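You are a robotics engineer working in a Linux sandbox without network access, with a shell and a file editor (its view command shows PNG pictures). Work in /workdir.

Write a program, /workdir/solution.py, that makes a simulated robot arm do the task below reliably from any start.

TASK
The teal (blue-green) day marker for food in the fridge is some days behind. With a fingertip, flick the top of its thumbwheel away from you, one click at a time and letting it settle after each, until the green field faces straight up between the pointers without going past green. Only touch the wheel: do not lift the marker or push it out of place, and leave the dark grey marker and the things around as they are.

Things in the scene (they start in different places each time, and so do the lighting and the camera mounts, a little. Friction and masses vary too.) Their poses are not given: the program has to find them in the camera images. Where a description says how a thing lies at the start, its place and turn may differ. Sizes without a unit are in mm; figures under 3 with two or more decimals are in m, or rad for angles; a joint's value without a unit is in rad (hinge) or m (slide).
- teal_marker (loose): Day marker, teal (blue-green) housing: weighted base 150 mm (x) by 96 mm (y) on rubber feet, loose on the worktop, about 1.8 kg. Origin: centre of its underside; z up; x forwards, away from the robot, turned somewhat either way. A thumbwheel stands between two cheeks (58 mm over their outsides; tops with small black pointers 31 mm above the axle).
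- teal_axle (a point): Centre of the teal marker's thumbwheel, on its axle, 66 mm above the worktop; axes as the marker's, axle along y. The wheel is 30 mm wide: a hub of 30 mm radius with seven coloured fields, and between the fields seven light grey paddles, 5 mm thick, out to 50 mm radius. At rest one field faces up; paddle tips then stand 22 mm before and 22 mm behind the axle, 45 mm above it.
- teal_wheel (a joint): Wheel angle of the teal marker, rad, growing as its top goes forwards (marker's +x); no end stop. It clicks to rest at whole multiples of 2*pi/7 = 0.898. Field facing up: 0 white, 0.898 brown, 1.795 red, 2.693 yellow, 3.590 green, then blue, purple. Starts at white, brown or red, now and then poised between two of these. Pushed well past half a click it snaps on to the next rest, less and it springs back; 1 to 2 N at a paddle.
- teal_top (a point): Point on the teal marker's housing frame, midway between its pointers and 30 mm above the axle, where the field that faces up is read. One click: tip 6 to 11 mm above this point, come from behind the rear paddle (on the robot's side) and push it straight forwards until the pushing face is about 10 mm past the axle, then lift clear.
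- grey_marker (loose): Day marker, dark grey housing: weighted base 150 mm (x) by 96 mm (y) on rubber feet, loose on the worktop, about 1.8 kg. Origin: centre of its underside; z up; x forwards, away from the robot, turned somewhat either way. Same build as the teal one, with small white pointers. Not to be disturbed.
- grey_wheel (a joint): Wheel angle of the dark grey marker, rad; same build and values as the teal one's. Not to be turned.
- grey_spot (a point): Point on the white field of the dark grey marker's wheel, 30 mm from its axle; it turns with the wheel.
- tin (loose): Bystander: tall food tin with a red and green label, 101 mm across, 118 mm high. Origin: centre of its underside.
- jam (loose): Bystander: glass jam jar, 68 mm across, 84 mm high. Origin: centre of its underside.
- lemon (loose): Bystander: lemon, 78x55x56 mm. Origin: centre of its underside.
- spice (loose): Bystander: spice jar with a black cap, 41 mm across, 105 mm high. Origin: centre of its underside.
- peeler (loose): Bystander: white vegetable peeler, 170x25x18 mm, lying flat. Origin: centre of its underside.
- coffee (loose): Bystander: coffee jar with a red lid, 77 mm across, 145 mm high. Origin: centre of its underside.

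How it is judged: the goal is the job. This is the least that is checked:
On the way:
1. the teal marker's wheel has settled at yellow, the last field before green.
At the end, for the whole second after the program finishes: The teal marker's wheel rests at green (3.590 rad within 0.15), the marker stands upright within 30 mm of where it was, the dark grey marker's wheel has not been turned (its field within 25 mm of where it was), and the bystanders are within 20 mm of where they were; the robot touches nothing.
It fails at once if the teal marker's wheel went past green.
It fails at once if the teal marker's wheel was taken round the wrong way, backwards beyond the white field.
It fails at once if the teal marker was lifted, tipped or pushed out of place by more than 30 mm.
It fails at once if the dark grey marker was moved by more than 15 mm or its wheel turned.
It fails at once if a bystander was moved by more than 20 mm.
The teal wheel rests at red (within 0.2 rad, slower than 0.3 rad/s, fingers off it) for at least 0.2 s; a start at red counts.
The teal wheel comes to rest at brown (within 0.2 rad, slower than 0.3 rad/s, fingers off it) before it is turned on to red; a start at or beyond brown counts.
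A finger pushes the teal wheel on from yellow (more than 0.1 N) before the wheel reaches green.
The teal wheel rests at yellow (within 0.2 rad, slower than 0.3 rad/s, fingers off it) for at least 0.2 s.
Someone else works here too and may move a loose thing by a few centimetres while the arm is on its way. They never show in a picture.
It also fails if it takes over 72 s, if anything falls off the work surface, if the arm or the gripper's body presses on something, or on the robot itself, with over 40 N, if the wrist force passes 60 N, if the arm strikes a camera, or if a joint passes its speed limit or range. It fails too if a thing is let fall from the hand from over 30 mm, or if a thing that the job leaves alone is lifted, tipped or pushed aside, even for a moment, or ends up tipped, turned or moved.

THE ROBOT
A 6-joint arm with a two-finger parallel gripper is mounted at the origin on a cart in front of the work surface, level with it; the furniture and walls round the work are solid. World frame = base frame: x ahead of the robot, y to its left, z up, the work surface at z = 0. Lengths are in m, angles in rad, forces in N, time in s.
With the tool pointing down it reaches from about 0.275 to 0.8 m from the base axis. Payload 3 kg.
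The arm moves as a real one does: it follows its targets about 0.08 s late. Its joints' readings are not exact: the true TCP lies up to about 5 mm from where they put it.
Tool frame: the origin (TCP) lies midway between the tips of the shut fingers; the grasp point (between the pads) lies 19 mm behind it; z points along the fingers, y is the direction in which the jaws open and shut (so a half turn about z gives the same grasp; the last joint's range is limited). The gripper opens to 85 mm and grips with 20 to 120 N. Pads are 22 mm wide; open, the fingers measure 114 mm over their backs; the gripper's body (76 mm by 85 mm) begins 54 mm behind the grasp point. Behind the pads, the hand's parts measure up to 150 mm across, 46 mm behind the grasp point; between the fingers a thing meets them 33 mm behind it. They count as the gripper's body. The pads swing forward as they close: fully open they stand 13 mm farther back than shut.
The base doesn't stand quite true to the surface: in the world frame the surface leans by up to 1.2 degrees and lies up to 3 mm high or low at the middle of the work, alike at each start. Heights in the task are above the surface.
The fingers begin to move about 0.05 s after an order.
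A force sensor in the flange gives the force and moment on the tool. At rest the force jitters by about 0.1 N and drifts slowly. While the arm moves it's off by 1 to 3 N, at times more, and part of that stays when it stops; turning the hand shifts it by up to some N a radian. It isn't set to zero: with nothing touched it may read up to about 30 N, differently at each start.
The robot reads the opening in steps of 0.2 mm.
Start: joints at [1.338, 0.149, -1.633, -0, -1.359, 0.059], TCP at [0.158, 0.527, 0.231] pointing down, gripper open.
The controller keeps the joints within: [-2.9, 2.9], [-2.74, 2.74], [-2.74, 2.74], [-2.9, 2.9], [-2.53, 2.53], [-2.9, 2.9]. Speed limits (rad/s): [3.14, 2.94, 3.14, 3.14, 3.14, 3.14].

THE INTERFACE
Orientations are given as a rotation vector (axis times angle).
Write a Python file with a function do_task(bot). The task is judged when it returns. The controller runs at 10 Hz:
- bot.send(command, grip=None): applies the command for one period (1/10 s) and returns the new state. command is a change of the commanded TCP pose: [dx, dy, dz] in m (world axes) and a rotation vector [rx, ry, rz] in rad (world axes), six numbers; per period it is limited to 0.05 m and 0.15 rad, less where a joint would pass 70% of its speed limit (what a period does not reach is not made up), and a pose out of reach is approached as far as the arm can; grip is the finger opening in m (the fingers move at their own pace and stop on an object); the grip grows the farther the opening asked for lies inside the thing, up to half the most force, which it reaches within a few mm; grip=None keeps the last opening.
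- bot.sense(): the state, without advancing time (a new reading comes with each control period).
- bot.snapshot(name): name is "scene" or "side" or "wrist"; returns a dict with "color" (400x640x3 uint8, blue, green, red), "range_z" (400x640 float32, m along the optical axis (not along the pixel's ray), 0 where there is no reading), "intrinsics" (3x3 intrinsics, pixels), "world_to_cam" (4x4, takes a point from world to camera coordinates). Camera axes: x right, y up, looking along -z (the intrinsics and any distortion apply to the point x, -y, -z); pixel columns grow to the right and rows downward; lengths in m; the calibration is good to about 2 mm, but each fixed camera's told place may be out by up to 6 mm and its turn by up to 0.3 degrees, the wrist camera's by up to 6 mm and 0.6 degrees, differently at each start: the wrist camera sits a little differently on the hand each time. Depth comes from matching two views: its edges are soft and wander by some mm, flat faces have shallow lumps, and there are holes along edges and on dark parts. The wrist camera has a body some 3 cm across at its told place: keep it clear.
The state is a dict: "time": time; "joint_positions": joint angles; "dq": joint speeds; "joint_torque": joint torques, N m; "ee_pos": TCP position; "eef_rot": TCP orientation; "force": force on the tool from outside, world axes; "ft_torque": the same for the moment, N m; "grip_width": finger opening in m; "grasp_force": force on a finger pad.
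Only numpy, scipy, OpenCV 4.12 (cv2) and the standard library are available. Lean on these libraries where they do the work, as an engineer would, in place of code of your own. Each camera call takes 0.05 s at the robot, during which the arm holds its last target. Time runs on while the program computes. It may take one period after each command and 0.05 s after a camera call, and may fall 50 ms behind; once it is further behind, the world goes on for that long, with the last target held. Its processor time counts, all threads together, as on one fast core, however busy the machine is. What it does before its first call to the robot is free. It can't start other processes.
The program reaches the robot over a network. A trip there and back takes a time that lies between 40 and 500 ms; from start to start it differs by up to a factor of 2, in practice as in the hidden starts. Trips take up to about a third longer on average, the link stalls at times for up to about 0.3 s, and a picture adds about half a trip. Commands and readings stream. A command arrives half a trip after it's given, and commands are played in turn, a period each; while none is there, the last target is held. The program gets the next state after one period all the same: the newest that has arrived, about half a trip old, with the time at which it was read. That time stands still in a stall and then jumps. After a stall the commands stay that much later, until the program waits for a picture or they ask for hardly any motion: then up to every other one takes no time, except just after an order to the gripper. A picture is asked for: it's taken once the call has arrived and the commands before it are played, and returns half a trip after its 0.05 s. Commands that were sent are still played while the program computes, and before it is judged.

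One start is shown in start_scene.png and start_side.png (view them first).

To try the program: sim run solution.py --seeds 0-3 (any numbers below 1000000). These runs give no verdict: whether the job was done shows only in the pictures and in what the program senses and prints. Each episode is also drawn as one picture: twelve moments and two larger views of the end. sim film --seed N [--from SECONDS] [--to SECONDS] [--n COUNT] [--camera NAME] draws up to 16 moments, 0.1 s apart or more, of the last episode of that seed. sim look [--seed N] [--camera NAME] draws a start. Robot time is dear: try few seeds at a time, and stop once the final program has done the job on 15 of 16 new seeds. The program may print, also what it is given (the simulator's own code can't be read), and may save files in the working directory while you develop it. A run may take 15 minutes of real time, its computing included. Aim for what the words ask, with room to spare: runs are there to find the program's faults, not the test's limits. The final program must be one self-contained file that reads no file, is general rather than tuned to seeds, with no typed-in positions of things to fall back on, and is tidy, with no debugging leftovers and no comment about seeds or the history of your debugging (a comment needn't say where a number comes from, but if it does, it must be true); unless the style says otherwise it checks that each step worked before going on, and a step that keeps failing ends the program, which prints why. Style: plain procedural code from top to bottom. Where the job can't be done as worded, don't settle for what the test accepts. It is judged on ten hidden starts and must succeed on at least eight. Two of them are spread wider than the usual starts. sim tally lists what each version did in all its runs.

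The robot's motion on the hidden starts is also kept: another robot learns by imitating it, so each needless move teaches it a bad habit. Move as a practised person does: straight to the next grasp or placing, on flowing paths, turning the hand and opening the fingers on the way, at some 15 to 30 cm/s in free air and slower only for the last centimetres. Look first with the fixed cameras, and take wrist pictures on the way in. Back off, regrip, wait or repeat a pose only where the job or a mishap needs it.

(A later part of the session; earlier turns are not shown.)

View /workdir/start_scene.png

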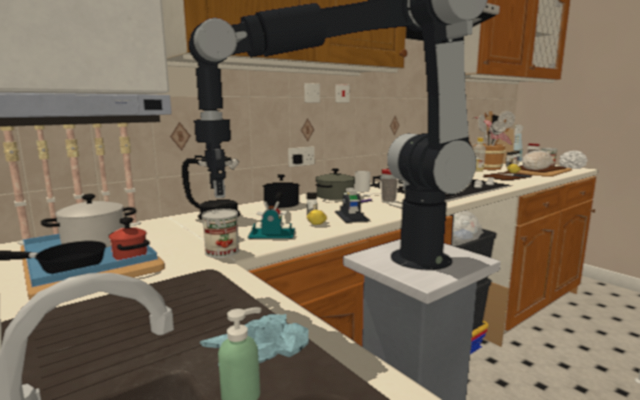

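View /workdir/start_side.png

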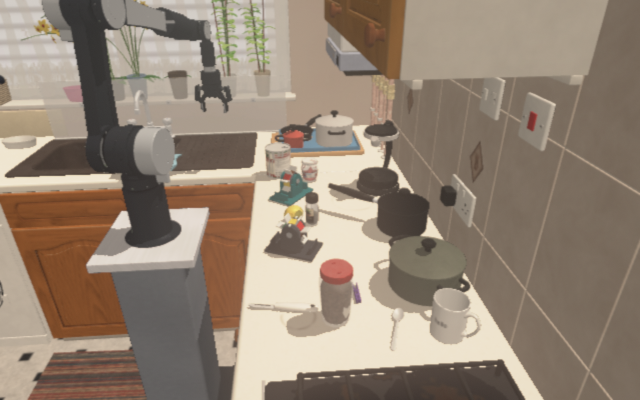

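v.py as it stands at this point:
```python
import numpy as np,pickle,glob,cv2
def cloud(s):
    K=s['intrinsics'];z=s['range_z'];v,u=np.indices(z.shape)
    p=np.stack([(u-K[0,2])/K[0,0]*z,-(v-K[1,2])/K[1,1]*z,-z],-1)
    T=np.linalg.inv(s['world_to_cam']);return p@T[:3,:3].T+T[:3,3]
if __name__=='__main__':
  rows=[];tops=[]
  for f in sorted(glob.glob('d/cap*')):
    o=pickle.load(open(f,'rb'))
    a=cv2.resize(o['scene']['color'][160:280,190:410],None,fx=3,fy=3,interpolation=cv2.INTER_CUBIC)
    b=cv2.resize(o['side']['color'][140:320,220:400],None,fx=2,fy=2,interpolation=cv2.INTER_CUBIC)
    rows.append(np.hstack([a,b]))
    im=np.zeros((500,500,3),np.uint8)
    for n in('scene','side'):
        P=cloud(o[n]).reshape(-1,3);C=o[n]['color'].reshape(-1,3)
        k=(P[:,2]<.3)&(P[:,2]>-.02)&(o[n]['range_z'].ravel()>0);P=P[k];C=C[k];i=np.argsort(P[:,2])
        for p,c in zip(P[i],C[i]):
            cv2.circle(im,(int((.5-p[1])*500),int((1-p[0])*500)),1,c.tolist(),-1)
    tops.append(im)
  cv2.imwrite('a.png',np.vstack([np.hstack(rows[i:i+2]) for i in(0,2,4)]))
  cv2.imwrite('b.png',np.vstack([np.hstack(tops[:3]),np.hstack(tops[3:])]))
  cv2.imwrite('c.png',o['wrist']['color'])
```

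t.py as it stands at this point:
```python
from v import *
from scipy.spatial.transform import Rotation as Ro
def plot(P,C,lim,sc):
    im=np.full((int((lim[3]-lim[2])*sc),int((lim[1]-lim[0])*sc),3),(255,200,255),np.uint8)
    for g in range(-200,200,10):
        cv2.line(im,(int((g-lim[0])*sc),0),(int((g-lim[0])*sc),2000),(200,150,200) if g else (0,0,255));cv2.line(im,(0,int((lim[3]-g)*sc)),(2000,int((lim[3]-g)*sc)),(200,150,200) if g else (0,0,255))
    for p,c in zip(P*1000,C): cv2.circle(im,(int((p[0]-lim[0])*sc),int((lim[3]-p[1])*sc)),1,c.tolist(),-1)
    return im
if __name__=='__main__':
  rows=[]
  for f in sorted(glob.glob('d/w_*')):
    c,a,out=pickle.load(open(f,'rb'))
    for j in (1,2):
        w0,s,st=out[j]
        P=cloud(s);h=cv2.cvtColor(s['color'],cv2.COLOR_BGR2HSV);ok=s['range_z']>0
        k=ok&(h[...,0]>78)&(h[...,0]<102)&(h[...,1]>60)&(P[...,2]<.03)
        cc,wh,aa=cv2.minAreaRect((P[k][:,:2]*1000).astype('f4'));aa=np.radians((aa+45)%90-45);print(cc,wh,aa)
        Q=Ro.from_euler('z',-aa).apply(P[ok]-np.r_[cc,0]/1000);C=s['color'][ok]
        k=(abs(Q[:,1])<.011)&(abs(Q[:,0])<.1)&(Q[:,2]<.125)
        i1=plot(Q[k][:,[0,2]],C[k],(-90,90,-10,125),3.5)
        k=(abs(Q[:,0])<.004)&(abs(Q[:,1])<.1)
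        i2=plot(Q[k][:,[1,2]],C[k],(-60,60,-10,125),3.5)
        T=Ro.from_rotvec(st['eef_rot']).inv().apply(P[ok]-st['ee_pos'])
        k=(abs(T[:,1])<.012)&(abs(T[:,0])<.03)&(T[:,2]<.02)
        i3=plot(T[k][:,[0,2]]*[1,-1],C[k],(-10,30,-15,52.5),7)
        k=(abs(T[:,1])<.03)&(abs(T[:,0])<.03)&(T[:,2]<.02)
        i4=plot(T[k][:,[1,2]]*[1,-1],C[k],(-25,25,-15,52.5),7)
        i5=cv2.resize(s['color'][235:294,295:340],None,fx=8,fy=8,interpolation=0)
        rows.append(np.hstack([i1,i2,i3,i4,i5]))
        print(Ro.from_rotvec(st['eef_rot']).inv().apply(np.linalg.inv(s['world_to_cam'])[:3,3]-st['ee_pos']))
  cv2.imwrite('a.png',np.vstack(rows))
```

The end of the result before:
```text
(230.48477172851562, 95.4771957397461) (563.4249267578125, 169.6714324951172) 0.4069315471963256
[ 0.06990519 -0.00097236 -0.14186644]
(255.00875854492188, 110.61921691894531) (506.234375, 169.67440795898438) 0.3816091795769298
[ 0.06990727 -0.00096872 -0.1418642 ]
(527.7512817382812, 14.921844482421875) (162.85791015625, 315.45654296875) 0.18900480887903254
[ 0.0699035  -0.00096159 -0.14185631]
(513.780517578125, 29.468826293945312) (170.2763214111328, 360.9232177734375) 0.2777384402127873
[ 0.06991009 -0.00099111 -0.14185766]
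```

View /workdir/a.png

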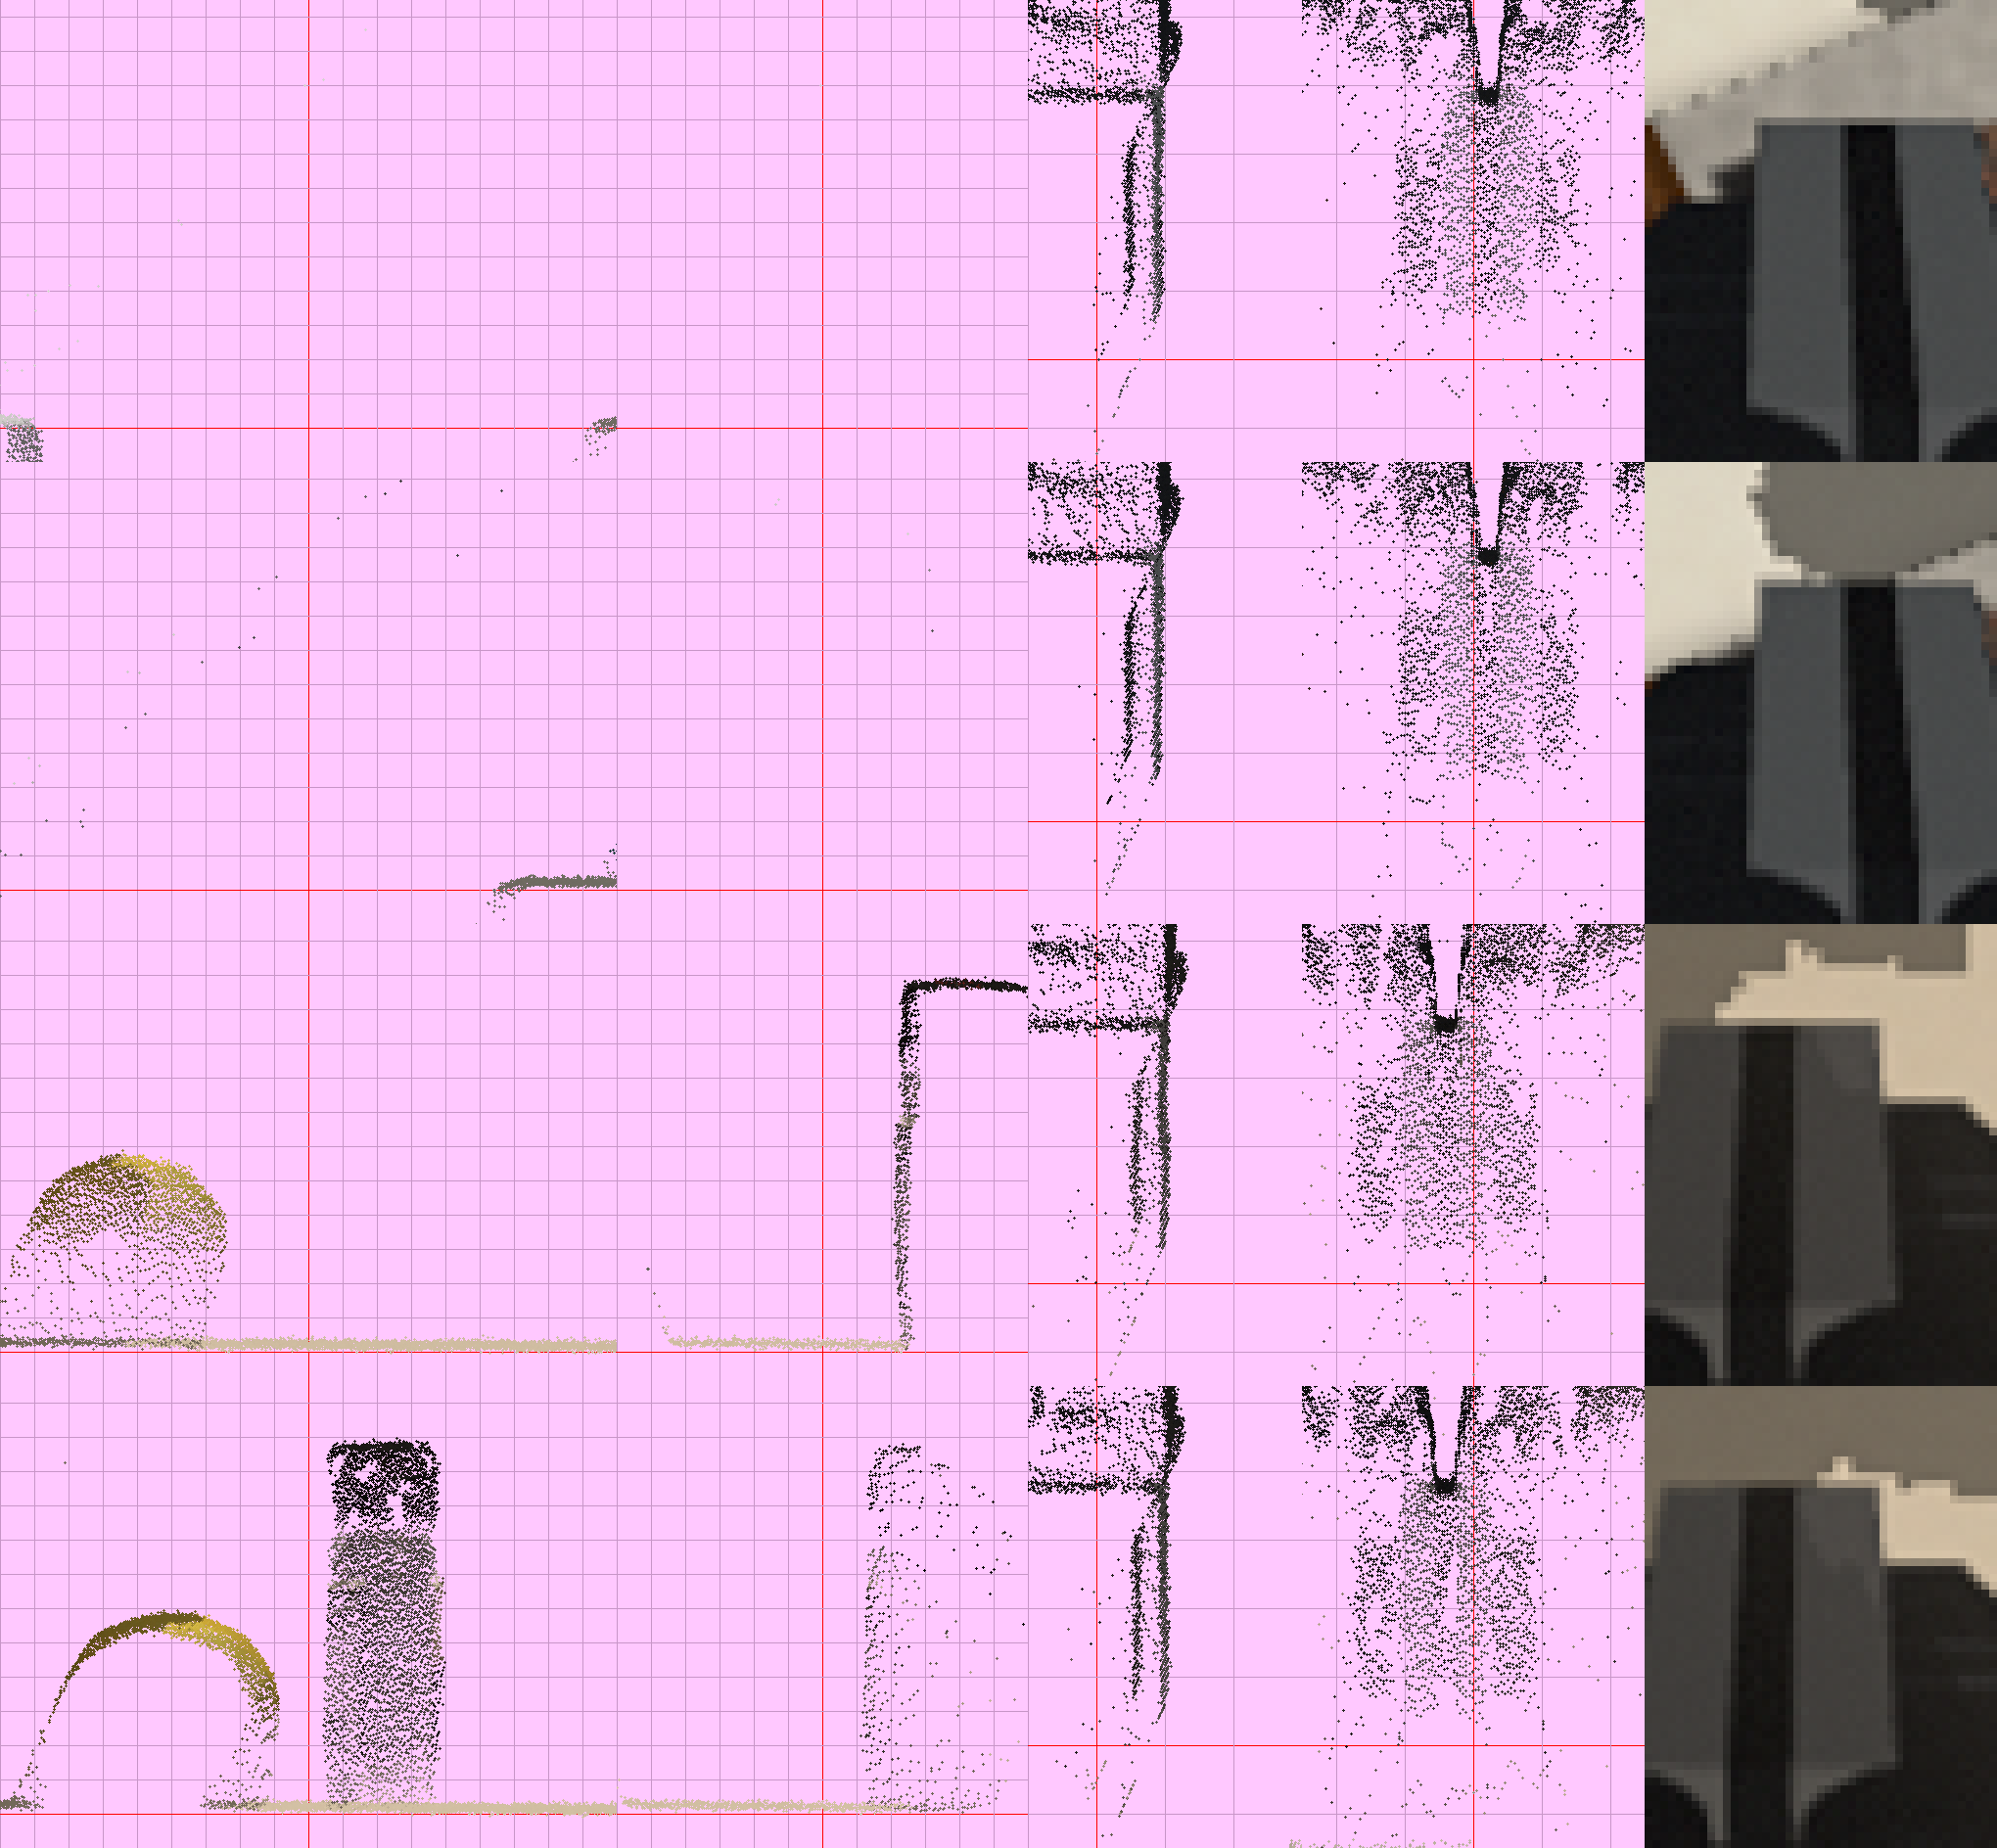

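```bash
cd /workdir; sed -i 's/&(P\[...,2\]<.03)$/\&(P[...,2]<.03)\&(h[...,2]>35)\&(np.linalg.norm(P[...,:2]-c,axis=-1)<.12)/; s/for j in (1,2)/for j in (2,)/' t.py; cat >> t.py <<'E'
  for f in sorted(glob.glob('d/w_*')):
    c,a,out=pickle.load(open(f,'rb'))
    for _,s,st in out:
        T=Ro.from_rotvec(st['eef_rot']).inv().apply(cloud(s).reshape(-1,3)-st['ee_pos'])
        R=Ro.from_rotvec(st['eef_rot']).inv()
        cam=R.apply(np.linalg.inv(s['world_to_cam'])[:3,3]-st['ee_pos']);K=s['intrinsics']
        k=(abs(T[:,1])<.012)&(abs(T[:,0]-.011)<.008)&(T[:,2]<-.012)&(T[:,2]>-.03)&(s['color'].max(-1).ravel()>45)
        x=np.median(T[k,0])
        k=(abs(T[:,1])<.007)&(abs(T[:,0]-x+.011)<.006)&(abs(T[:,2]+.0375)<.008)
        for row in (249.5,247.5):
            d=R.apply(np.linalg.inv(s['world_to_cam'])[:3,:3]@[0,-(row-K[1,2])/K[1,1],-1]);print(row,(cam+d*(x-cam[0])/d[0])[2],end=' ')
        print(x,np.median(T[k],0),k.sum())
E
python3 t.py
```

View /workdir/a.png

```text
(410.5042419433594, 173.6886749267578) (97.23926544189453, 152.26568603515625) -0.3750826705620135
[ 0.06990727 -0.00096872 -0.1418642 ]
(545.4957275390625, -80.90776824951172) (95.84619140625, 150.8058319091797) -0.026644127757915755
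[ 0.06991009 -0.00099111 -0.14185766]
249.5 -0.005253442859330437 247.5 -0.002919082399613998 0.009001461288445334 [-0.00151207  0.0025012  -0.0391269 ] 272
249.5 -0.0052608449451310435 247.5 -0.0029273268300812616 0.008875703805072693 [-0.00154101  0.00207405 -0.03906622] 285
249.5 -0.0053337639529260905 247.5 -0.003001534537777434 0.008911184778086511 [-0.00247818  0.0024169  -0.03918007] 255
249.5 -0.005408075105303778 247.5 -0.0030771753728883466 0.008946885937811223 [-0.0022787   0.00244754 -0.03916563] 273
249.5 -0.007363257285101565 247.5 -0.0050643078719316 0.009842648184052425 [-0.00084019 -0.00409781 -0.03832868] 295
249.5 -0.007290755632389512 247.5 -0.004992158486055109 0.00978263531337701 [-0.0007858  -0.00402734 -0.03815679] 257
249.5 -0.007408710619728948 247.5 -0.005112089180615564 0.009841926889960176 [-0.00152059 -0.00446896 -0.03832312] 252
249.5 -0.007901194330041661 247.5 -0.005596265425818175 0.009931823589550911 [-0.00061773 -0.00405742 -0.03884256] 284
```

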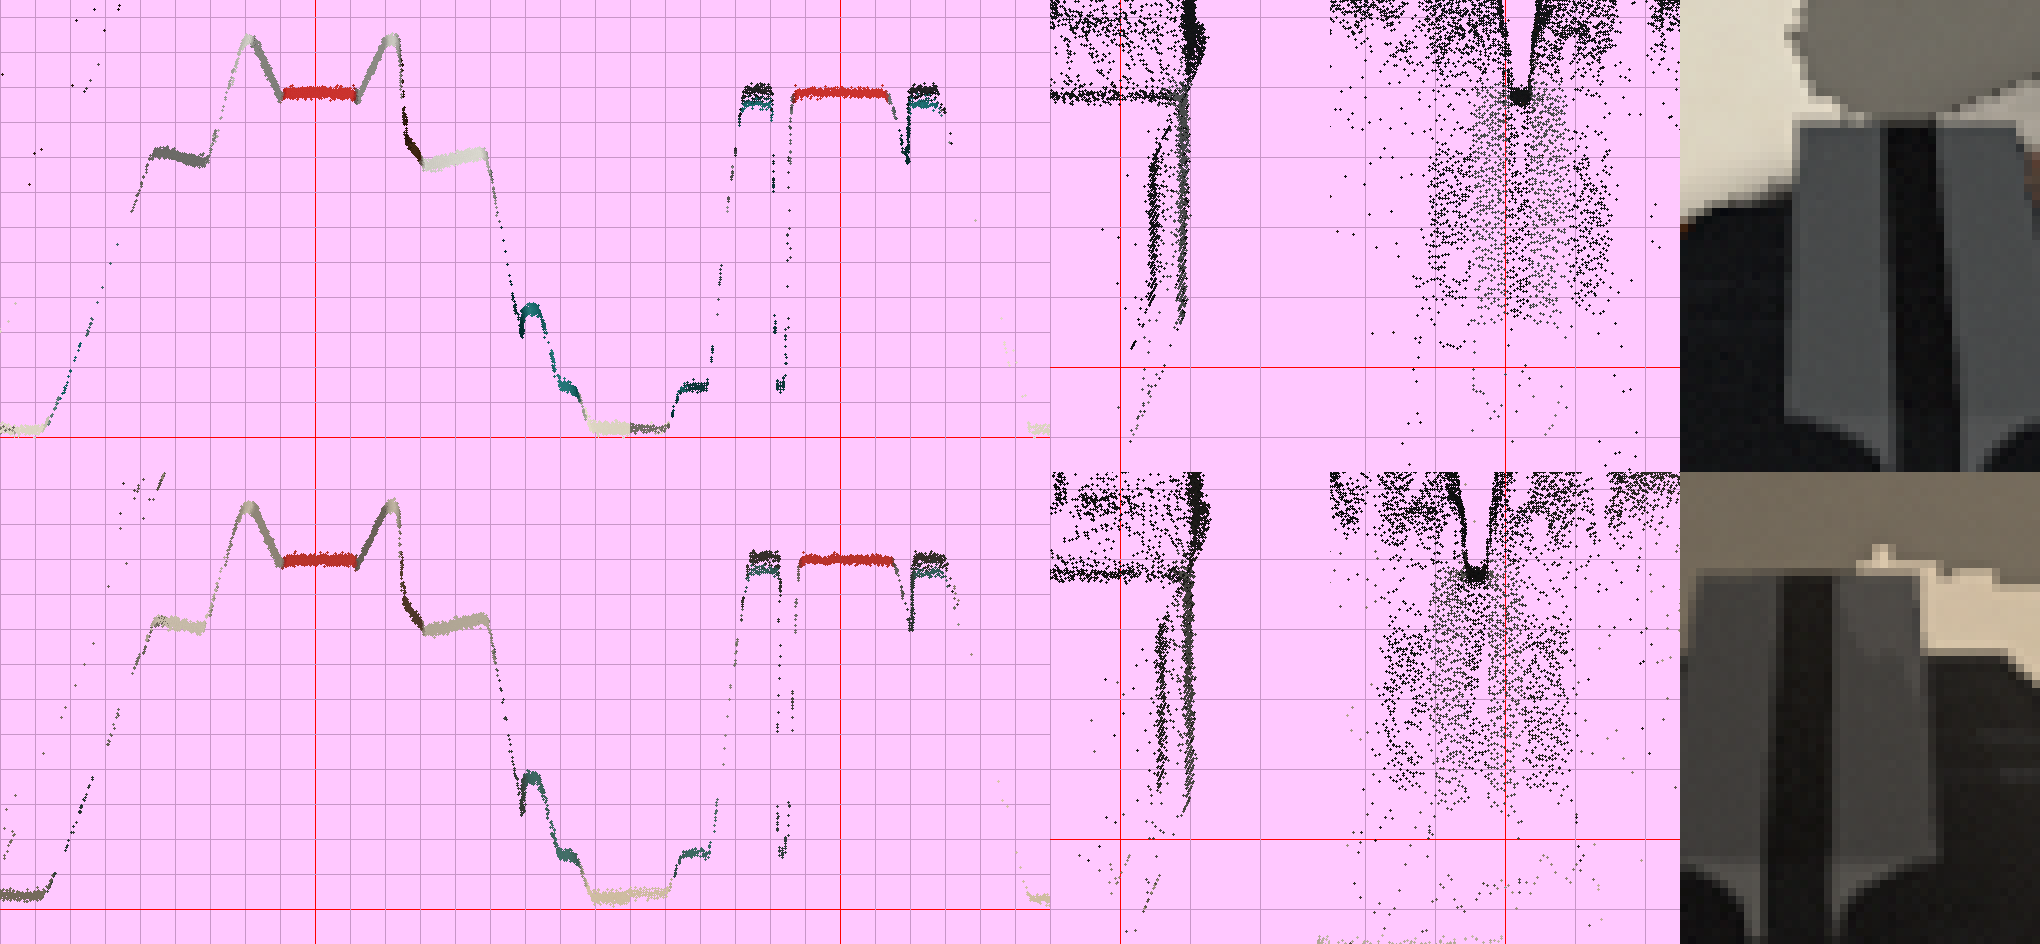

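```bash
cd /workdir; cat > solution.py <<'E'
"""Click the teal day marker's thumbwheel on to green with the shut fingertips.

The fixed cameras find the marker. From then on the hand runs a small loop (down behind
the rear paddle, forwards, up, back), and one wrist picture per loop gives the marker's
pose and the wheel's angle.
"""
import cv2
import numpy as np
from scipy.optimize import least_squares
from scipy.spatial import cKDTree
from scipy.spatial.transform import Rotation

PERIOD = 0.1

# The marker.
BASE_SIZE = np.array([0.150, 0.096])
AXLE_ABOVE_BASE = 0.054
HUB_RADIUS = 0.030
PADDLE_RADIUS = 0.050
PADDLE_HALF_THICKNESS = 0.0025
CLICK = 2 * np.pi / 7
FIELDS = ["white", "brown", "red", "yellow", "green", "blue", "purple"]
FIELD_BGR = np.array([[1.0, 1.0, 1.0], [0.22, 0.50, 1.0], [0.22, 0.24, 1.0], [0.17, 0.82, 1.0],
                      [0.40, 1.0, 0.25], [1.0, 0.40, 0.20], [1.0, 0.30, 0.75]])
GOAL = FIELDS.index("green")
REST_TOLERANCE = 0.12

# The shut fingers, in the tool frame.
PAD_FACE_X = 0.011
PAD_TOP_Z = -0.0375

# The loop: places of the TCP in the marker's axes, from the axle.
READY = np.array([-0.048, 0.0, 0.060])
PUSH_END = np.array([0.010 - PAD_FACE_X, 0.0, HUB_RADIUS + 0.0085])

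TRAVEL_SPEED = 0.27
RETURN_SPEED = 0.15
PUSH_SPEED = 0.08
INNER_REACH = 0.33
FORCE_LIMIT = 12.0
TRIES = 3


class StepFailed(Exception):
    """A step did not work; the message says why."""


# ---------------------------------------------------------------- geometry

def transform(matrix, points):
    return points @ matrix[:3, :3].T + matrix[:3, 3]


def marker_frame(origin, yaw):
    frame = np.eye(4)
    frame[:3, :3] = Rotation.from_euler("z", yaw).as_matrix()
    frame[:3, 3] = origin
    return frame


def hand_turn(marker):
    """Fingers down, with the pads' narrow side and the camera facing the marker's +x."""
    return Rotation.from_matrix(marker[:3, :3]) * Rotation.from_euler("x", np.pi)


def bezier(*controls):
    t = np.linspace(0, 1, 100)[:, None]
    points = list(controls)
    while len(points) > 1:
        points = [(1 - t) * a + t * b for a, b in zip(points, points[1:])]
    return points[0]


# ---------------------------------------------------------------- seeing

def read_picture(picture, max_step):
    """Camera-frame points and their colours, without those on depth steps over max_step."""
    depth, k = picture["range_z"], picture["intrinsics"]
    kernel = np.ones((3, 3), np.uint8)
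    step = cv2.dilate(depth, kernel) - cv2.erode(np.where(depth > 0, depth, np.float32(99)), kernel)
    rows, cols = np.nonzero((depth > 0) & (step < max_step))
    z = depth[rows, cols]
    points = np.column_stack([(cols - k[0, 2]) / k[0, 0] * z, (k[1, 2] - rows) / k[1, 1] * z, -z])
    return points, picture["color"][rows, cols]


def teal_points(points, colours):
    """The world points at worktop height that have the housing's colour."""
    hsv = cv2.cvtColor(colours[None], cv2.COLOR_BGR2HSV)
    points = points[cv2.inRange(hsv, (80, 60, 25), (98, 255, 255))[0] > 0]
    reach = np.hypot(points[:, 0], points[:, 1])
    return points[(points[:, 0] > 0.25) & (reach < 0.85) & (np.abs(points[:, 2] - 0.045) < 0.065)]


def fit_base(points, trim):
    """Marker frame (origin at the axle) from teal points, and the misfit of the base's size.

    trim is the percentage of points that may lie beyond each edge of the base.
    """
    if len(points) < 100:
        raise StepFailed("the teal marker is not in view")
    points = points[::1 + len(points) // 2500]
    seeds = points[::1 + len(points) // 100, :2]
    crowd = cKDTree(points[:, :2]).query_ball_point(seeds, 0.08, return_length=True)
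    middle = seeds[np.argmax(crowd)]
    for _ in range(2):
        near = points[np.linalg.norm(points[:, :2] - middle, axis=1) < 0.11]
        middle = near[:, :2].mean(axis=0)
    base = near[near[:, 2] < np.percentile(near[:, 2], 10) + 0.012]

    yaws = np.radians(np.arange(-70, 70.5, 1.0))
    axes = Rotation.from_euler("z", yaws[:, None]).as_matrix()[:, :2, :2]
    low, high = np.percentile(base[:, :2] @ axes, [trim, 100 - trim], axis=1)
    size = high - low
    best = np.argmin(np.where(size[:, 0] > size[:, 1], size.prod(axis=1), np.inf))
    centre = axes[best] @ (low[best] + high[best]) / 2
    origin = np.append(centre, np.median(base[:, 2]) + AXLE_ABOVE_BASE)
    return marker_frame(origin, yaws[best]), np.abs(size[best] - BASE_SIZE).max()


def find_marker(bot):
    """Rough marker frame from the two fixed cameras."""
    for _ in range(TRIES):
        seen = []
        for name in ("scene", "side"):
            picture = bot.snapshot(name)
            points, colours = read_picture(picture, 0.05)
            seen.append(teal_points(transform(np.linalg.inv(picture["world_to_cam"]), points), colours))
        seen = np.vstack(seen)
        if len(seen) >= 100:
            return fit_base(seen, 2.0)[0]
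    raise StepFailed("the fixed cameras do not show the teal marker")


def camera_mount(bot):
    """The wrist camera's told pose in the tool frame. The arm must be at rest."""
    world_to_cam = bot.snapshot("wrist")["world_to_cam"]
    state = bot.sense()
    tool = np.eye(4)
    tool[:3, :3] = Rotation.from_rotvec(state["eef_rot"]).as_matrix()
    tool[:3, 3] = state["ee_pos"]
    return np.linalg.inv(world_to_cam @ tool)


def camera_error(points):
    """How far the shut pads appear from where they are; points are in the tool frame."""
    points = points[(np.abs(points - [0, 0, -0.025]) < [0.025, 0.025, 0.025]).all(axis=1)]
    side = points[(np.abs(points[:, 2] + 0.021) < 0.008) & (points[:, 0] > -0.002)]
    if len(side) < 60:
        raise StepFailed("the wrist camera does not show the pads")
    face = side[np.abs(side[:, 0] - np.percentile(side[:, 0], 75)) < 0.0015]
    x = np.median(face[:, 0])
    y = np.percentile(face[:, 1], [5, 95]).mean()
    top = points[(np.abs(points - [x - PAD_FACE_X, y, PAD_TOP_Z]) < [0.007, 0.002, 0.010]).all(axis=1)]
    if len(top) < 30:
        raise StepFailed("the wrist camera does not show the top of the pads")
    return np.array([x - PAD_FACE_X, y, np.median(top[:, 2]) - PAD_TOP_Z])


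def wheel_distances(xz, phase):
    """Distances of points (from the axle) to the hub and to the paddles, and their field slot.

    Slot 0 is the field that is turned forwards from straight up by phase, slot 1 the next behind.
    """
    radius = np.hypot(xz[:, 0], xz[:, 1])
    behind = phase - np.arctan2(xz[:, 0], xz[:, 1])
    slot = np.round(behind / CLICK).astype(int)
    off_field = np.abs(behind - slot * CLICK)
    off_paddle = CLICK / 2 - off_field
    to_hub = radius * np.cos(off_field) - HUB_RADIUS
    to_paddle = np.maximum(radius * np.sin(off_paddle) - PADDLE_HALF_THICKNESS,
                           radius * np.cos(off_paddle) - PADDLE_RADIUS)
    return to_hub, to_paddle, slot


def fit_wheel(marker, points, colours):
    """The marker frame refined on the wheel's outline, and the wheel's angle."""
    local = transform(np.linalg.inv(marker), points)
    on_wheel = ((np.abs(local[:, 1]) < 0.010) & (local[:, 2] > 0)
                & (np.hypot(local[:, 0], local[:, 2]) < PADDLE_RADIUS + 0.006))
    xz, colours = local[on_wheel][:, [0, 2]], colours[on_wheel].astype(float)
    if len(xz) < 300:
        raise StepFailed("the wheel is not in view")
    sample = xz[::1 + len(xz) // 800]

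    def misfit(guess):
        return np.minimum(*wheel_distances(sample - guess[:2], guess[2])[:2])

    starts = [np.array([0, 0, phase]) for phase in np.linspace(-CLICK / 2, CLICK / 2, 18, endpoint=False)]
    start = min(starts, key=lambda guess: np.minimum(np.abs(misfit(guess)), 0.004).sum())
    fit = least_squares(misfit, start, loss="cauchy", f_scale=0.001, x_scale=[0.001, 0.001, 0.03], max_nfev=25)
    if np.mean(np.abs(fit.fun) < 0.002) < 0.7:
        raise StepFailed("the wheel's outline does not fit")
    shift, phase = fit.x[:2], fit.x[2]

    # The grey paddles give the colour of the light; the fields' hues then say which is up.
    to_hub, to_paddle, slot = wheel_distances(xz - shift, phase)
    on_field = (np.abs(to_hub) < 0.002) & (to_paddle > 0.002)
    on_paddle = (np.abs(to_paddle) < 0.002) & (to_hub > 0.004)
    if min(on_field.sum(), on_paddle.sum()) < 40:
        raise StepFailed("the wheel's fields are not in view")
    hues = colours[on_field] / np.median(colours[on_paddle], axis=0)
    hues /= hues.max(axis=1, keepdims=True) + 1e-9
    errors = [np.median(np.linalg.norm(hues - FIELD_BGR[(up + slot[on_field]) % 7], axis=1)) for up in range(7)]
    best, second = np.argsort(errors)[:2]
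    if errors[best] > 0.7 * errors[second]:
        raise StepFailed("the colour of the upper field is unclear")
    return marker @ marker_frame([shift[0], 0, shift[1]], 0), best * CLICK + phase


def look(bot, hand, mount):
    """One wrist picture: the marker frame, and the wheel's angle (None if the base is not all in view)."""
    picture = bot.snapshot("wrist")
    tool = np.linalg.inv(mount @ picture["world_to_cam"])
    if np.linalg.norm(tool[:3, 3] - hand["place"]) > 0.012:
        hand.update(place=tool[:3, 3], turn=Rotation.from_matrix(tool[:3, :3]))
    points, colours = read_picture(picture, 0.006)
    points = transform(mount, points)
    points = transform(tool, points - camera_error(points))
    marker, size_error = fit_base(teal_points(points, colours), 0.3)
    if size_error > 0.010:
        return marker, None
    return fit_wheel(marker, points, colours)


# ---------------------------------------------------------------- moving

def follow(bot, hand, path, turn, speed, ramp, guarded=False):
    """Run along path with the fingers shut, turning on the way and easing in and out.

    A guarded move stops at an unexpected force and returns False.
    """
    along = np.append(0, np.cumsum(np.linalg.norm(np.diff(path, axis=0), axis=1)))
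    swing = (turn * hand["turn"].inv()).as_rotvec()
    duration = max(along[-1] / speed, np.linalg.norm(swing) / 0.9) + ramp
    steps = int(np.ceil(duration / PERIOD))
    times = (np.arange(steps) + 0.5) * PERIOD
    shares = np.minimum(np.minimum(times, times[::-1]), ramp)
    shares /= shares.sum()
    force_before = bot.sense()["force"]
    for share, done in zip(shares, np.cumsum(shares)):
        place = np.array([np.interp(done * along[-1], along, axis) for axis in path.T])
        state = bot.send(np.append(place - hand["place"], share * swing), grip=0.0)
        hand.update(place=place, turn=Rotation.from_rotvec(share * swing) * hand["turn"])
        if guarded and np.linalg.norm(state["force"] - force_before) > FORCE_LIMIT:
            return False
    return True


def approach(bot, hand, marker):
    """Go to the ready place behind the wheel, coming down onto it from above."""
    ready = transform(marker, READY)
    rise = min(0.05, 0.5 * np.linalg.norm(ready - hand["place"]))
    path = bezier(hand["place"], ready + [0, 0, rise], ready)
    reach = np.hypot(path[:, 0], path[:, 1])
    path[:, :2] *= np.maximum(1, min(INNER_REACH, reach[0], reach[-1]) / reach)[:, None]
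    follow(bot, hand, path, hand_turn(marker), TRAVEL_SPEED, 0.5)


def flick(bot, hand, marker, extra):
    """One loop: down behind the rear paddle, push it over, lift clear and come back."""
    turn = hand_turn(marker)
    ready = transform(marker, READY)
    end = PUSH_END + [extra, 0, -extra / 2]
    behind = transform(marker, np.array([READY[0], 0, end[2]]))
    push = bezier(hand["place"], ready, behind, behind, behind, transform(marker, end))
    if not follow(bot, hand, push, turn, PUSH_SPEED, 0.25, guarded=True):
        print("Met an unexpected force; lifting clear.")
    above = np.append(hand["place"][:2], ready[2])
    follow(bot, hand, bezier(hand["place"], above, above, ready), turn, RETURN_SPEED, 0.25)


# ---------------------------------------------------------------- the job

def inspect(bot, hand, mount):
    """Marker frame and wheel angle, seen from near the ready place; follows a moved marker."""
    for _ in range(TRIES + 1):
        try:
            marker, angle = look(bot, hand, mount)
        except StepFailed as failure:
            reason = str(failure)
            continue
        off = np.linalg.norm(transform(marker, READY) - hand["place"])
        if angle is not None and off < 0.020:
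            return marker, angle
        reason = "could not line up with the teal marker"
        approach(bot, hand, marker)
    raise StepFailed(reason)


def turn_to_green(bot):
    state = bot.sense()
    hand = {"place": np.array(state["ee_pos"]), "turn": Rotation.from_rotvec(state["eef_rot"])}
    mount = camera_mount(bot)
    approach(bot, hand, find_marker(bot))
    marker, angle = inspect(bot, hand, mount)

    misses = 0
    while abs(angle - GOAL * CLICK) > REST_TOLERANCE:
        if angle > GOAL * CLICK:
            raise StepFailed(f"the wheel reads {angle:.2f} rad, which is past green")
        wanted = int(np.floor((angle + REST_TOLERANCE) / CLICK)) + 1
        flick(bot, hand, marker, 0.002 * misses)
        marker, angle = inspect(bot, hand, mount)
        if angle > wanted * CLICK - REST_TOLERANCE:
            misses = 0
            print(f"Clicked on to {FIELDS[round(angle / CLICK) % 7]} ({angle:.2f} rad).")
        else:
            misses += 1
            print(f"The wheel did not reach {FIELDS[wanted]} ({angle:.2f} rad).")
            if misses == TRIES:
                raise StepFailed(f"the wheel would not click on to {FIELDS[wanted]}")


def do_task(bot):
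    try:
        turn_to_green(bot)
        print("Done: green faces up.")
    except StepFailed as failure:
        print(f"Stopped: {failure}.")
E
cat > t.py <<'E'
from v import *
import solution as S, time
from scipy.spatial.transform import Rotation as Ro
class B:
    def __init__(s,o,st): s.o=o;s.st=st
    def snapshot(s,n): return s.o[n]
    def sense(s): return s.st
for f in sorted(glob.glob('d/cap*')):
    o=pickle.load(open(f,'rb'));t=time.process_time();m=S.find_marker(B(o,o['s']));print(m[:3,3],np.degrees(np.arctan2(m[1,0],m[0,0])),time.process_time()-t)
mount=S.camera_mount(B(o,o['s']))
for f in sorted(glob.glob('d/w_*')):
    c,a,out=pickle.load(open(f,'rb'))
    for w0,s,st in out:
      for w in (w0,s):
        t=time.process_time();m,a=S.look(B({'wrist':w},st),{'place':st['ee_pos']},mount);print(m[:3,3].round(4),np.degrees(np.arctan2(m[1,0],m[0,0])).round(1),a,round(time.process_time()-t,3))
# cupboard and arm
for f in sorted(glob.glob('d/cap*'))[:2]:
  o=pickle.load(open(f,'rb'))
  for n in('scene','side'):
    P=cloud(o[n])[o[n]['range_z']>0]
    k=(abs(P[:,1])<.3)&(P[:,2]>.6)&(P[:,2]<.7)&(P[:,0]>.45);print(n,'front',np.percentile(P[k,0],[1,10,50]))
    k=(abs(P[:,1])<.3)&(P[:,2]>.45)&(P[:,0]>.55)&(P[:,0]<.68);print(n,'bottom',np.percentile(P[k,2],[.5,2,5]))
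    k=np.hypot(P[:,0]-.158,P[:,1]-.527)<.04;print('wrist top',np.percentile(P[k,2],[99]))
E
python3 t.py
```

```text
[0.40790458 0.1756897  0.06318512] 31.0 0.43720650699999974
[ 0.43479757 -0.22452108  0.07229585] 15.999999999999996 0.4606104059999998
[0.40386893 0.16855943 0.0649586 ] -22.0 0.3829448219999998
[ 0.5455042  -0.09415165  0.06720325] -3.0000000000000004 0.39521764899999967
[ 0.40725309 -0.10080065  0.07446927] -13.000000000000002 0.393682756
[0.3906408  0.14743157 0.06829447] 2.0 0.38298689099999983
[0.415  0.1751 0.0669] -22.0 1.79880998268154 0.5
[0.4148 0.1747 0.0671] -22.0 1.800277694222451 0.449
[0.4143 0.1742 0.0671] -21.0 1.7989868628312247 0.491
[0.4144 0.1744 0.0671] -22.0 1.8011335700406212 0.479
[0.4143 0.1741 0.067 ] -22.0 1.79906754916522 0.478
[0.414  0.1741 0.067 ] -22.0 1.8003858822504009 0.496
[0.4185 0.1709 0.0669] -21.0 None 0.399
[0.4193 0.1706 0.0669] -21.0 None 0.392
[ 0.5484 -0.0845  0.0692] -2.0 1.7932863126798 0.447
[ 0.5483 -0.085   0.0692] -1.0 1.7936652273433298 0.4
[ 0.5482 -0.0845  0.0693] -1.0 1.7918486821194939 0.429
[ 0.5481 -0.0848  0.0695] -1.0 1.7922757205756294 0.416
[ 0.5478 -0.0847  0.0693] -1.0 1.7923880737390774 0.446
[ 0.5477 -0.0848  0.0692] -1.0 1.795270295889049 0.44
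[ 0.5477 -0.0855  0.069 ] -1.0 1.7915049562757086 0.447
[ 0.5479 -0.0853  0.069 ] -1.0 1.7928354513702844 0.445
scene front [0.55538474 0.5836117  0.59040308]
scene bottom [0.56369614 0.56888865 0.5727283 ]
wrist top [0.52641331]
side front [0.56268969 0.58546341 0.59120162]
side bottom [0.54615766 0.57679023 0.58205725]
wrist top [0.56839797]
scene front [0.53512425 0.57891639 0.58797203]
scene bottom [0.55719051 0.55848755 0.56128355]
wrist top [0.51747305]
side front [0.56274719 0.58268568 0.58776156]
side bottom [0.55979274 0.58226297 0.58986932]
wrist top [0.5799723]
```

```bash
cd /workdir; cat > p.py <<'E'
from v import *
import solution as S, time, cProfile
class B:
    def __init__(s,o,st): s.o=o;s.st=st
    def snapshot(s,n): return s.o[n]
    def sense(s): return s.st
o=pickle.load(open(sorted(glob.glob('d/cap*'))[0],'rb'));mount=S.camera_mount(B(o,o['s']))
c,a,out=pickle.load(open(sorted(glob.glob('d/w_*'))[0],'rb'));_,w,st=out[2]
t=time.process_time()
cProfile.run("for i in range(10): S.look(B({'wrist':w},st),{'place':st['ee_pos']},mount)",sort='tottime');print('cpu',time.process_time()-t)
E
python3 p.py | (head -16; tail -1); OMP_NUM_THREADS=1 OPENBLAS_NUM_THREADS=1 python3 p.py | grep cpu
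```

```text
         34735 function calls (34629 primitive calls) in 1.289 seconds

   Ordered by: internal time

   ncalls  tottime  percall  cumtime  percall filename:lineno(function)
       10    0.208    0.021    0.338    0.034 solution.py:76(read_picture)
       30    0.186    0.006    0.186    0.006 solution.py:50(transform)
      150    0.112    0.001    0.112    0.001 {method 'partition' of 'numpy.ndarray' objects}
       10    0.103    0.010    0.334    0.033 solution.py:176(fit_wheel)
       10    0.100    0.010    0.179    0.018 solution.py:145(camera_error)
     1340    0.086    0.000    0.086    0.000 {method 'reduce' of 'numpy.ufunc' objects}
      390    0.071    0.000    0.078    0.000 solution.py:160(wheel_distances)
       10    0.056    0.006    0.056    0.006 {method 'nonzero' of 'numpy.ndarray' objects}
       10    0.053    0.005    0.195    0.020 solution.py:95(fit_base)
       10    0.048    0.005    0.048    0.005 _shape_base_impl.py:628(column_stack)
       10    0.042    0.004    1.267    0.127 solution.py:211(look)
cpu 5.081951544
cpu 1.1387458069999998
```

```bash
cd /workdir; python3 - <<'E'
s=open('solution.py').read()
s=s.replace("    return points @ matrix[:3, :3].T + matrix[:3, 3]\n","    return cv2.transform(points.reshape(1, -1, 3), matrix[:3]).reshape(points.shape)\n")
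s=s.replace("PERIOD = 0.1\n","cv2.setNumThreads(1)\n\nPERIOD = 0.1\n",1)
s=s.replace('''def read_picture(picture, max_step):
    """Camera-frame points and their colours, without those on depth steps over max_step."""''','''def read_picture(picture, max_step, margin=0):
    """Camera-frame points and their colours.

    Depth steps over max_step are left out, and so are margin columns on either side.
    """''')
s=s.replace('''    rows, cols = np.nonzero((depth > 0) & (step < max_step))
''','''    good = (depth > 0) & (step < max_step)
    good[:, :margin] = good[:, good.shape[1] - margin:] = False
    rows, cols = np.nonzero(good)
''')
s=s.replace("read_picture(picture, 0.006)","read_picture(picture, 0.006, margin=140)")
s=s.replace('''    points = points[(np.abs(points - [0, 0, -0.025]) < [0.025, 0.025, 0.025]).all(axis=1)]
''','''    points = in_box(points, [0, 0, -0.025], [0.025, 0.025, 0.025])
''')
s=s.replace('''points[(np.abs(points - [x - PAD_FACE_X, y, PAD_TOP_Z]) < [0.007, 0.002, 0.010]).all(axis=1)]''','''in_box(points, [x - PAD_FACE_X, y, PAD_TOP_Z], [0.007, 0.002, 0.010])''')
s=s.replace('''def marker_frame(''','''def in_box(points, centre, half_size):
    inside = cv2.inRange(points[None], np.subtract(centre, half_size), np.add(centre, half_size))
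    return points[inside[0] > 0]


def marker_frame(''',1)
s=s.replace('''    on_wheel = ((np.abs(local[:, 1]) < 0.010) & (local[:, 2] > 0)
                & (np.hypot(local[:, 0], local[:, 2]) < PADDLE_RADIUS + 0.006))
''','''    on_wheel = ((np.abs(local[:, 1]) < 0.010) & (local[:, 2] > 0)
                & (local[:, 0] ** 2 + local[:, 2] ** 2 < (PADDLE_RADIUS + 0.006) ** 2))
''')
s=s.replace('''    """Go to the ready place behind the wheel, coming down onto it from above."""
    ready = transform(marker, READY)
    rise = min(0.05, 0.5 * np.linalg.norm(ready - hand["place"]))
    path = bezier(hand["place"], ready + [0, 0, rise], ready)
''','''    """Go to the arrival place above and behind the wheel, coming down onto it."""
    arrival = transform(marker, ARRIVAL)
    rise = min(0.04, 0.3 * np.linalg.norm(arrival - hand["place"]))
    path = bezier(hand["place"], arrival + [0, 0, rise], arrival)
''')
s=s.replace("READY = np","ARRIVAL = np.array([-0.048, 0.0, 0.075])\nREADY = np",1)
s=s.replace('''transform(marker, READY) - hand["place"])
        if angle is not None and off < 0.020:''','''(transform(marker, READY) - hand["place"])[:2])
        if angle is not None and off < 0.030:''')
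open('solution.py','w').write(s)
E
python3 p.py | (head -12; tail -1); python3 t.py | head -22
cat > devtail.py <<'E'

import pickle, time as _t, os
_do=do_task; _look=look; _ce=camera_error; _fb=fit_base
TOUCH=False
class Rec:
    def __init__(s,b): s.b=b; s.pics=[]; s.log=[]
    def sense(s): return s.b.sense()
    def send(s,c,grip=None):
        r=s.b.send(c,grip); s.log.append((np.array(c),r)); return r
    def snapshot(s,n):
        p=s.b.snapshot(n); s.pics.append((n,p,len(s.log))); return p
G={}
def camera_error(p):
    G['e']=_ce(p); return G['e']
def look(bot,hand,mount):
    G['hand']=hand;G['mount']=mount
    try: m,a=_look(bot,hand,mount)
    except StepFailed as f: print('  look failed',f); raise
    G['m']=m
    print('  t=%.1f'%bot.sense()['time'],(m[:3,3]*1e3).round(1),'yaw %.0f'%np.degrees(np.arctan2(m[1,0],m[0,0])),a and round(a,3),'cam',(G['e']*1e3).round(1),'hand',(transform(np.linalg.inv(m),hand['place'])*1e3).round(1))
    return m,a
def do_task(bot):
    r=Rec(bot); _do(r)
    if TOUCH:
        hand=G['hand'];m=G['m'];mount=G['mount']
        p=transform(m,np.array([.135,0,-.045]));up=np.r_[p[:2],hand['place'][2]+.01]
        follow(r,hand,bezier(hand['place'],up,up,up,up,p),hand['turn'],.15,.4)
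        for i in range(4): r.send([0]*6)
        pic=r.snapshot('wrist');tool=np.linalg.inv(mount@pic['world_to_cam'])
        P=transform(mount,read_picture(pic,.006,140)[0]);P=transform(tool,P-_ce(P));Q=P[(np.linalg.norm(P[:,:2]-p[:2]-m[:2,0]*.02,axis=1)<.03)&(P[:,2]<p[2]-.008)]
        zt=np.median(Q[:,2]);f0=r.sense()['force'][2];print('table seen',zt,'axle above',m[2,3]-zt)
        for i in range(10): r.send([0,0,(zt+.008-p[2])/10,0,0,0])
        for i in range(80):
            s=r.send([0,0,-.00025,0,0,0])
            if s['force'][2]-f0>1.5: print('touch: tcp above seen table',s['ee_pos'][2]-zt,s['force'][2]-f0)
            if s['force'][2]-f0>4: break
        for i in range(5): r.send([0,0,.005,0,0,0])
    pickle.dump((r.pics,r.log),open('/workdir/d/r_%.0f_%.0f.pkl'%(G['m'][0,3]*1e3,G['m'][1,3]*1e3),'wb'))
E
cat solution.py devtail.py | sed 's/^TOUCH=False/TOUCH=True/' > dev.py; sim run dev.py --seeds 0-1
```

```text
         34645 function calls (34539 primitive calls) in 0.777 seconds

   Ordered by: internal time

   ncalls  tottime  percall  cumtime  percall filename:lineno(function)
      150    0.116    0.001    0.116    0.001 {method 'partition' of 'numpy.ndarray' objects}
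       10    0.093    0.009    0.157    0.016 solution.py:84(read_picture)
       10    0.092    0.009    0.281    0.028 solution.py:108(fit_base)
      390    0.071    0.000    0.077    0.000 solution.py:173(wheel_distances)
       90    0.046    0.001    0.046    0.001 {method 'copy' of 'numpy.ndarray' objects}
       10    0.038    0.004    0.236    0.024 solution.py:189(fit_wheel)
       10    0.028    0.003    0.028    0.003 {method 'nonzero' of 'numpy.ndarray' objects}
cpu 0.797056794
[0.40790458 0.1756897  0.06318512] 31.0 0.12578107500000013
[ 0.43479757 -0.22452108  0.07229585] 15.999999999999996 0.086019399
[0.40386893 0.16855943 0.0649586 ] -22.0 0.07835051500000012
[ 0.5455042  -0.09415165  0.06720325] -3.0000000000000004 0.0739463210000002
[ 0.40725309 -0.10080065  0.07446927] -13.000000000000002 0.08097849600000018
[0.3906408  0.14743157 0.06829447] 2.0 0.07386395199999995
[0.4148 0.1747 0.067 ] -21.0 1.8003074381154605 0.081
[0.4148 0.1747 0.0671] -22.0 1.8002777053587486 0.081
[0.4143 0.1742 0.0671] -21.0 1.7989868517287377 0.091
[0.4144 0.1744 0.0671] -22.0 1.8011335700412023 0.087
[0.4139 0.1738 0.067 ] -21.0 1.801859147043293 0.079
[0.414  0.1741 0.0671] -22.0 1.8014838237111197 0.082
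[0.4189 0.1708 0.0669] -21.0 None 0.057
[0.4193 0.1706 0.0669] -21.0 None 0.061
[ 0.5484 -0.0845  0.0692] -2.0 1.7932863126683334 0.062
[ 0.5483 -0.085   0.0692] -1.0 1.7936652273440705 0.064
[ 0.5482 -0.0845  0.0693] -1.0 1.7918486820598745 0.062
[ 0.5481 -0.0848  0.0695] -1.0 1.7922757205843745 0.063
[ 0.5478 -0.0847  0.0693] -1.0 1.7923880737322007 0.069
[ 0.5477 -0.0848  0.0692] -1.0 1.7952702958947693 0.065
[ 0.5477 -0.0855  0.069 ] -1.0 1.7915049563223329 0.064
[ 0.5479 -0.0853  0.069 ] -1.0 1.7928354513962566 0.066
seed 0: ran (19.62 s)
  peaks (forces smoothed over 0.04 s; joint_speed as a share of its limit): {'wrist_N': 18.93, 'joint_speed': 0.17}
  printed:
      t=4.4 [414.4 174.8  67. ] yaw -22 1.802 cam [-2.   1.8 -1.3] hand [-55.7  -9.5  73.2]
      t=6.9 [414.4 174.4  66.7] yaw -22 2.684 cam [-1.9  1.7 -1.3] hand [-48.1   0.4  60.3]
    Clicked on to yellow (2.68 rad).
      t=9.3 [414.3 174.2  66.8] yaw -22 3.584 cam [-2.   1.8 -1.3] hand [-48.    0.2  59.9]
    Clicked on to green (3.58 rad).
    Done: green faces up.
    table seen 0.00017612529372400092 axle above 0.06660298042300408
    touch: tcp above seen table 0.0002682801115259318 1.649097455657028
    touch: tcp above seen table 0.00022235041762956424 5.422512856166389
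seed 1: ran (21.07 s)
  peaks (forces smoothed over 0.04 s; joint_speed as a share of its limit): {'wrist_N': 16.75, 'joint_speed': 0.21}
  printed:
      t=5.3 [548.  -85.   69.3] yaw -1 1.793 cam [-1.1 -4.3 -0.4] hand [-51.5  -6.8  73.1]
      t=7.9 [548.1 -84.4  69.3] yaw -1 2.689 cam [-1.2 -4.1 -0.5] hand [-48.1  -0.6  60. ]
    Clicked on to yellow (2.69 rad).
      t=10.3 [548.1 -84.4  69.3] yaw -1 3.585 cam [-1.1 -4.1 -0.4] hand [-48.   -0.   59.9]
    Clicked on to green (3.58 rad).
    Done: green faces up.
    table seen 0.002303388446666112 axle above 0.06703880126911982
    touch: tcp above seen table 4.6306786154441323e-05 2.1206514092352333
    touch: tcp above seen table 2.0185274606282846e-05 3.7161415964006714
    touch: tcp above seen table -1.989077334540665e-06 5.867777109226257
seed 0 drawn, picture: /workdir/pics/film_10_0.png
seed 1 drawn, picture: /workdir/pics/film_10_1.png
2 run
```

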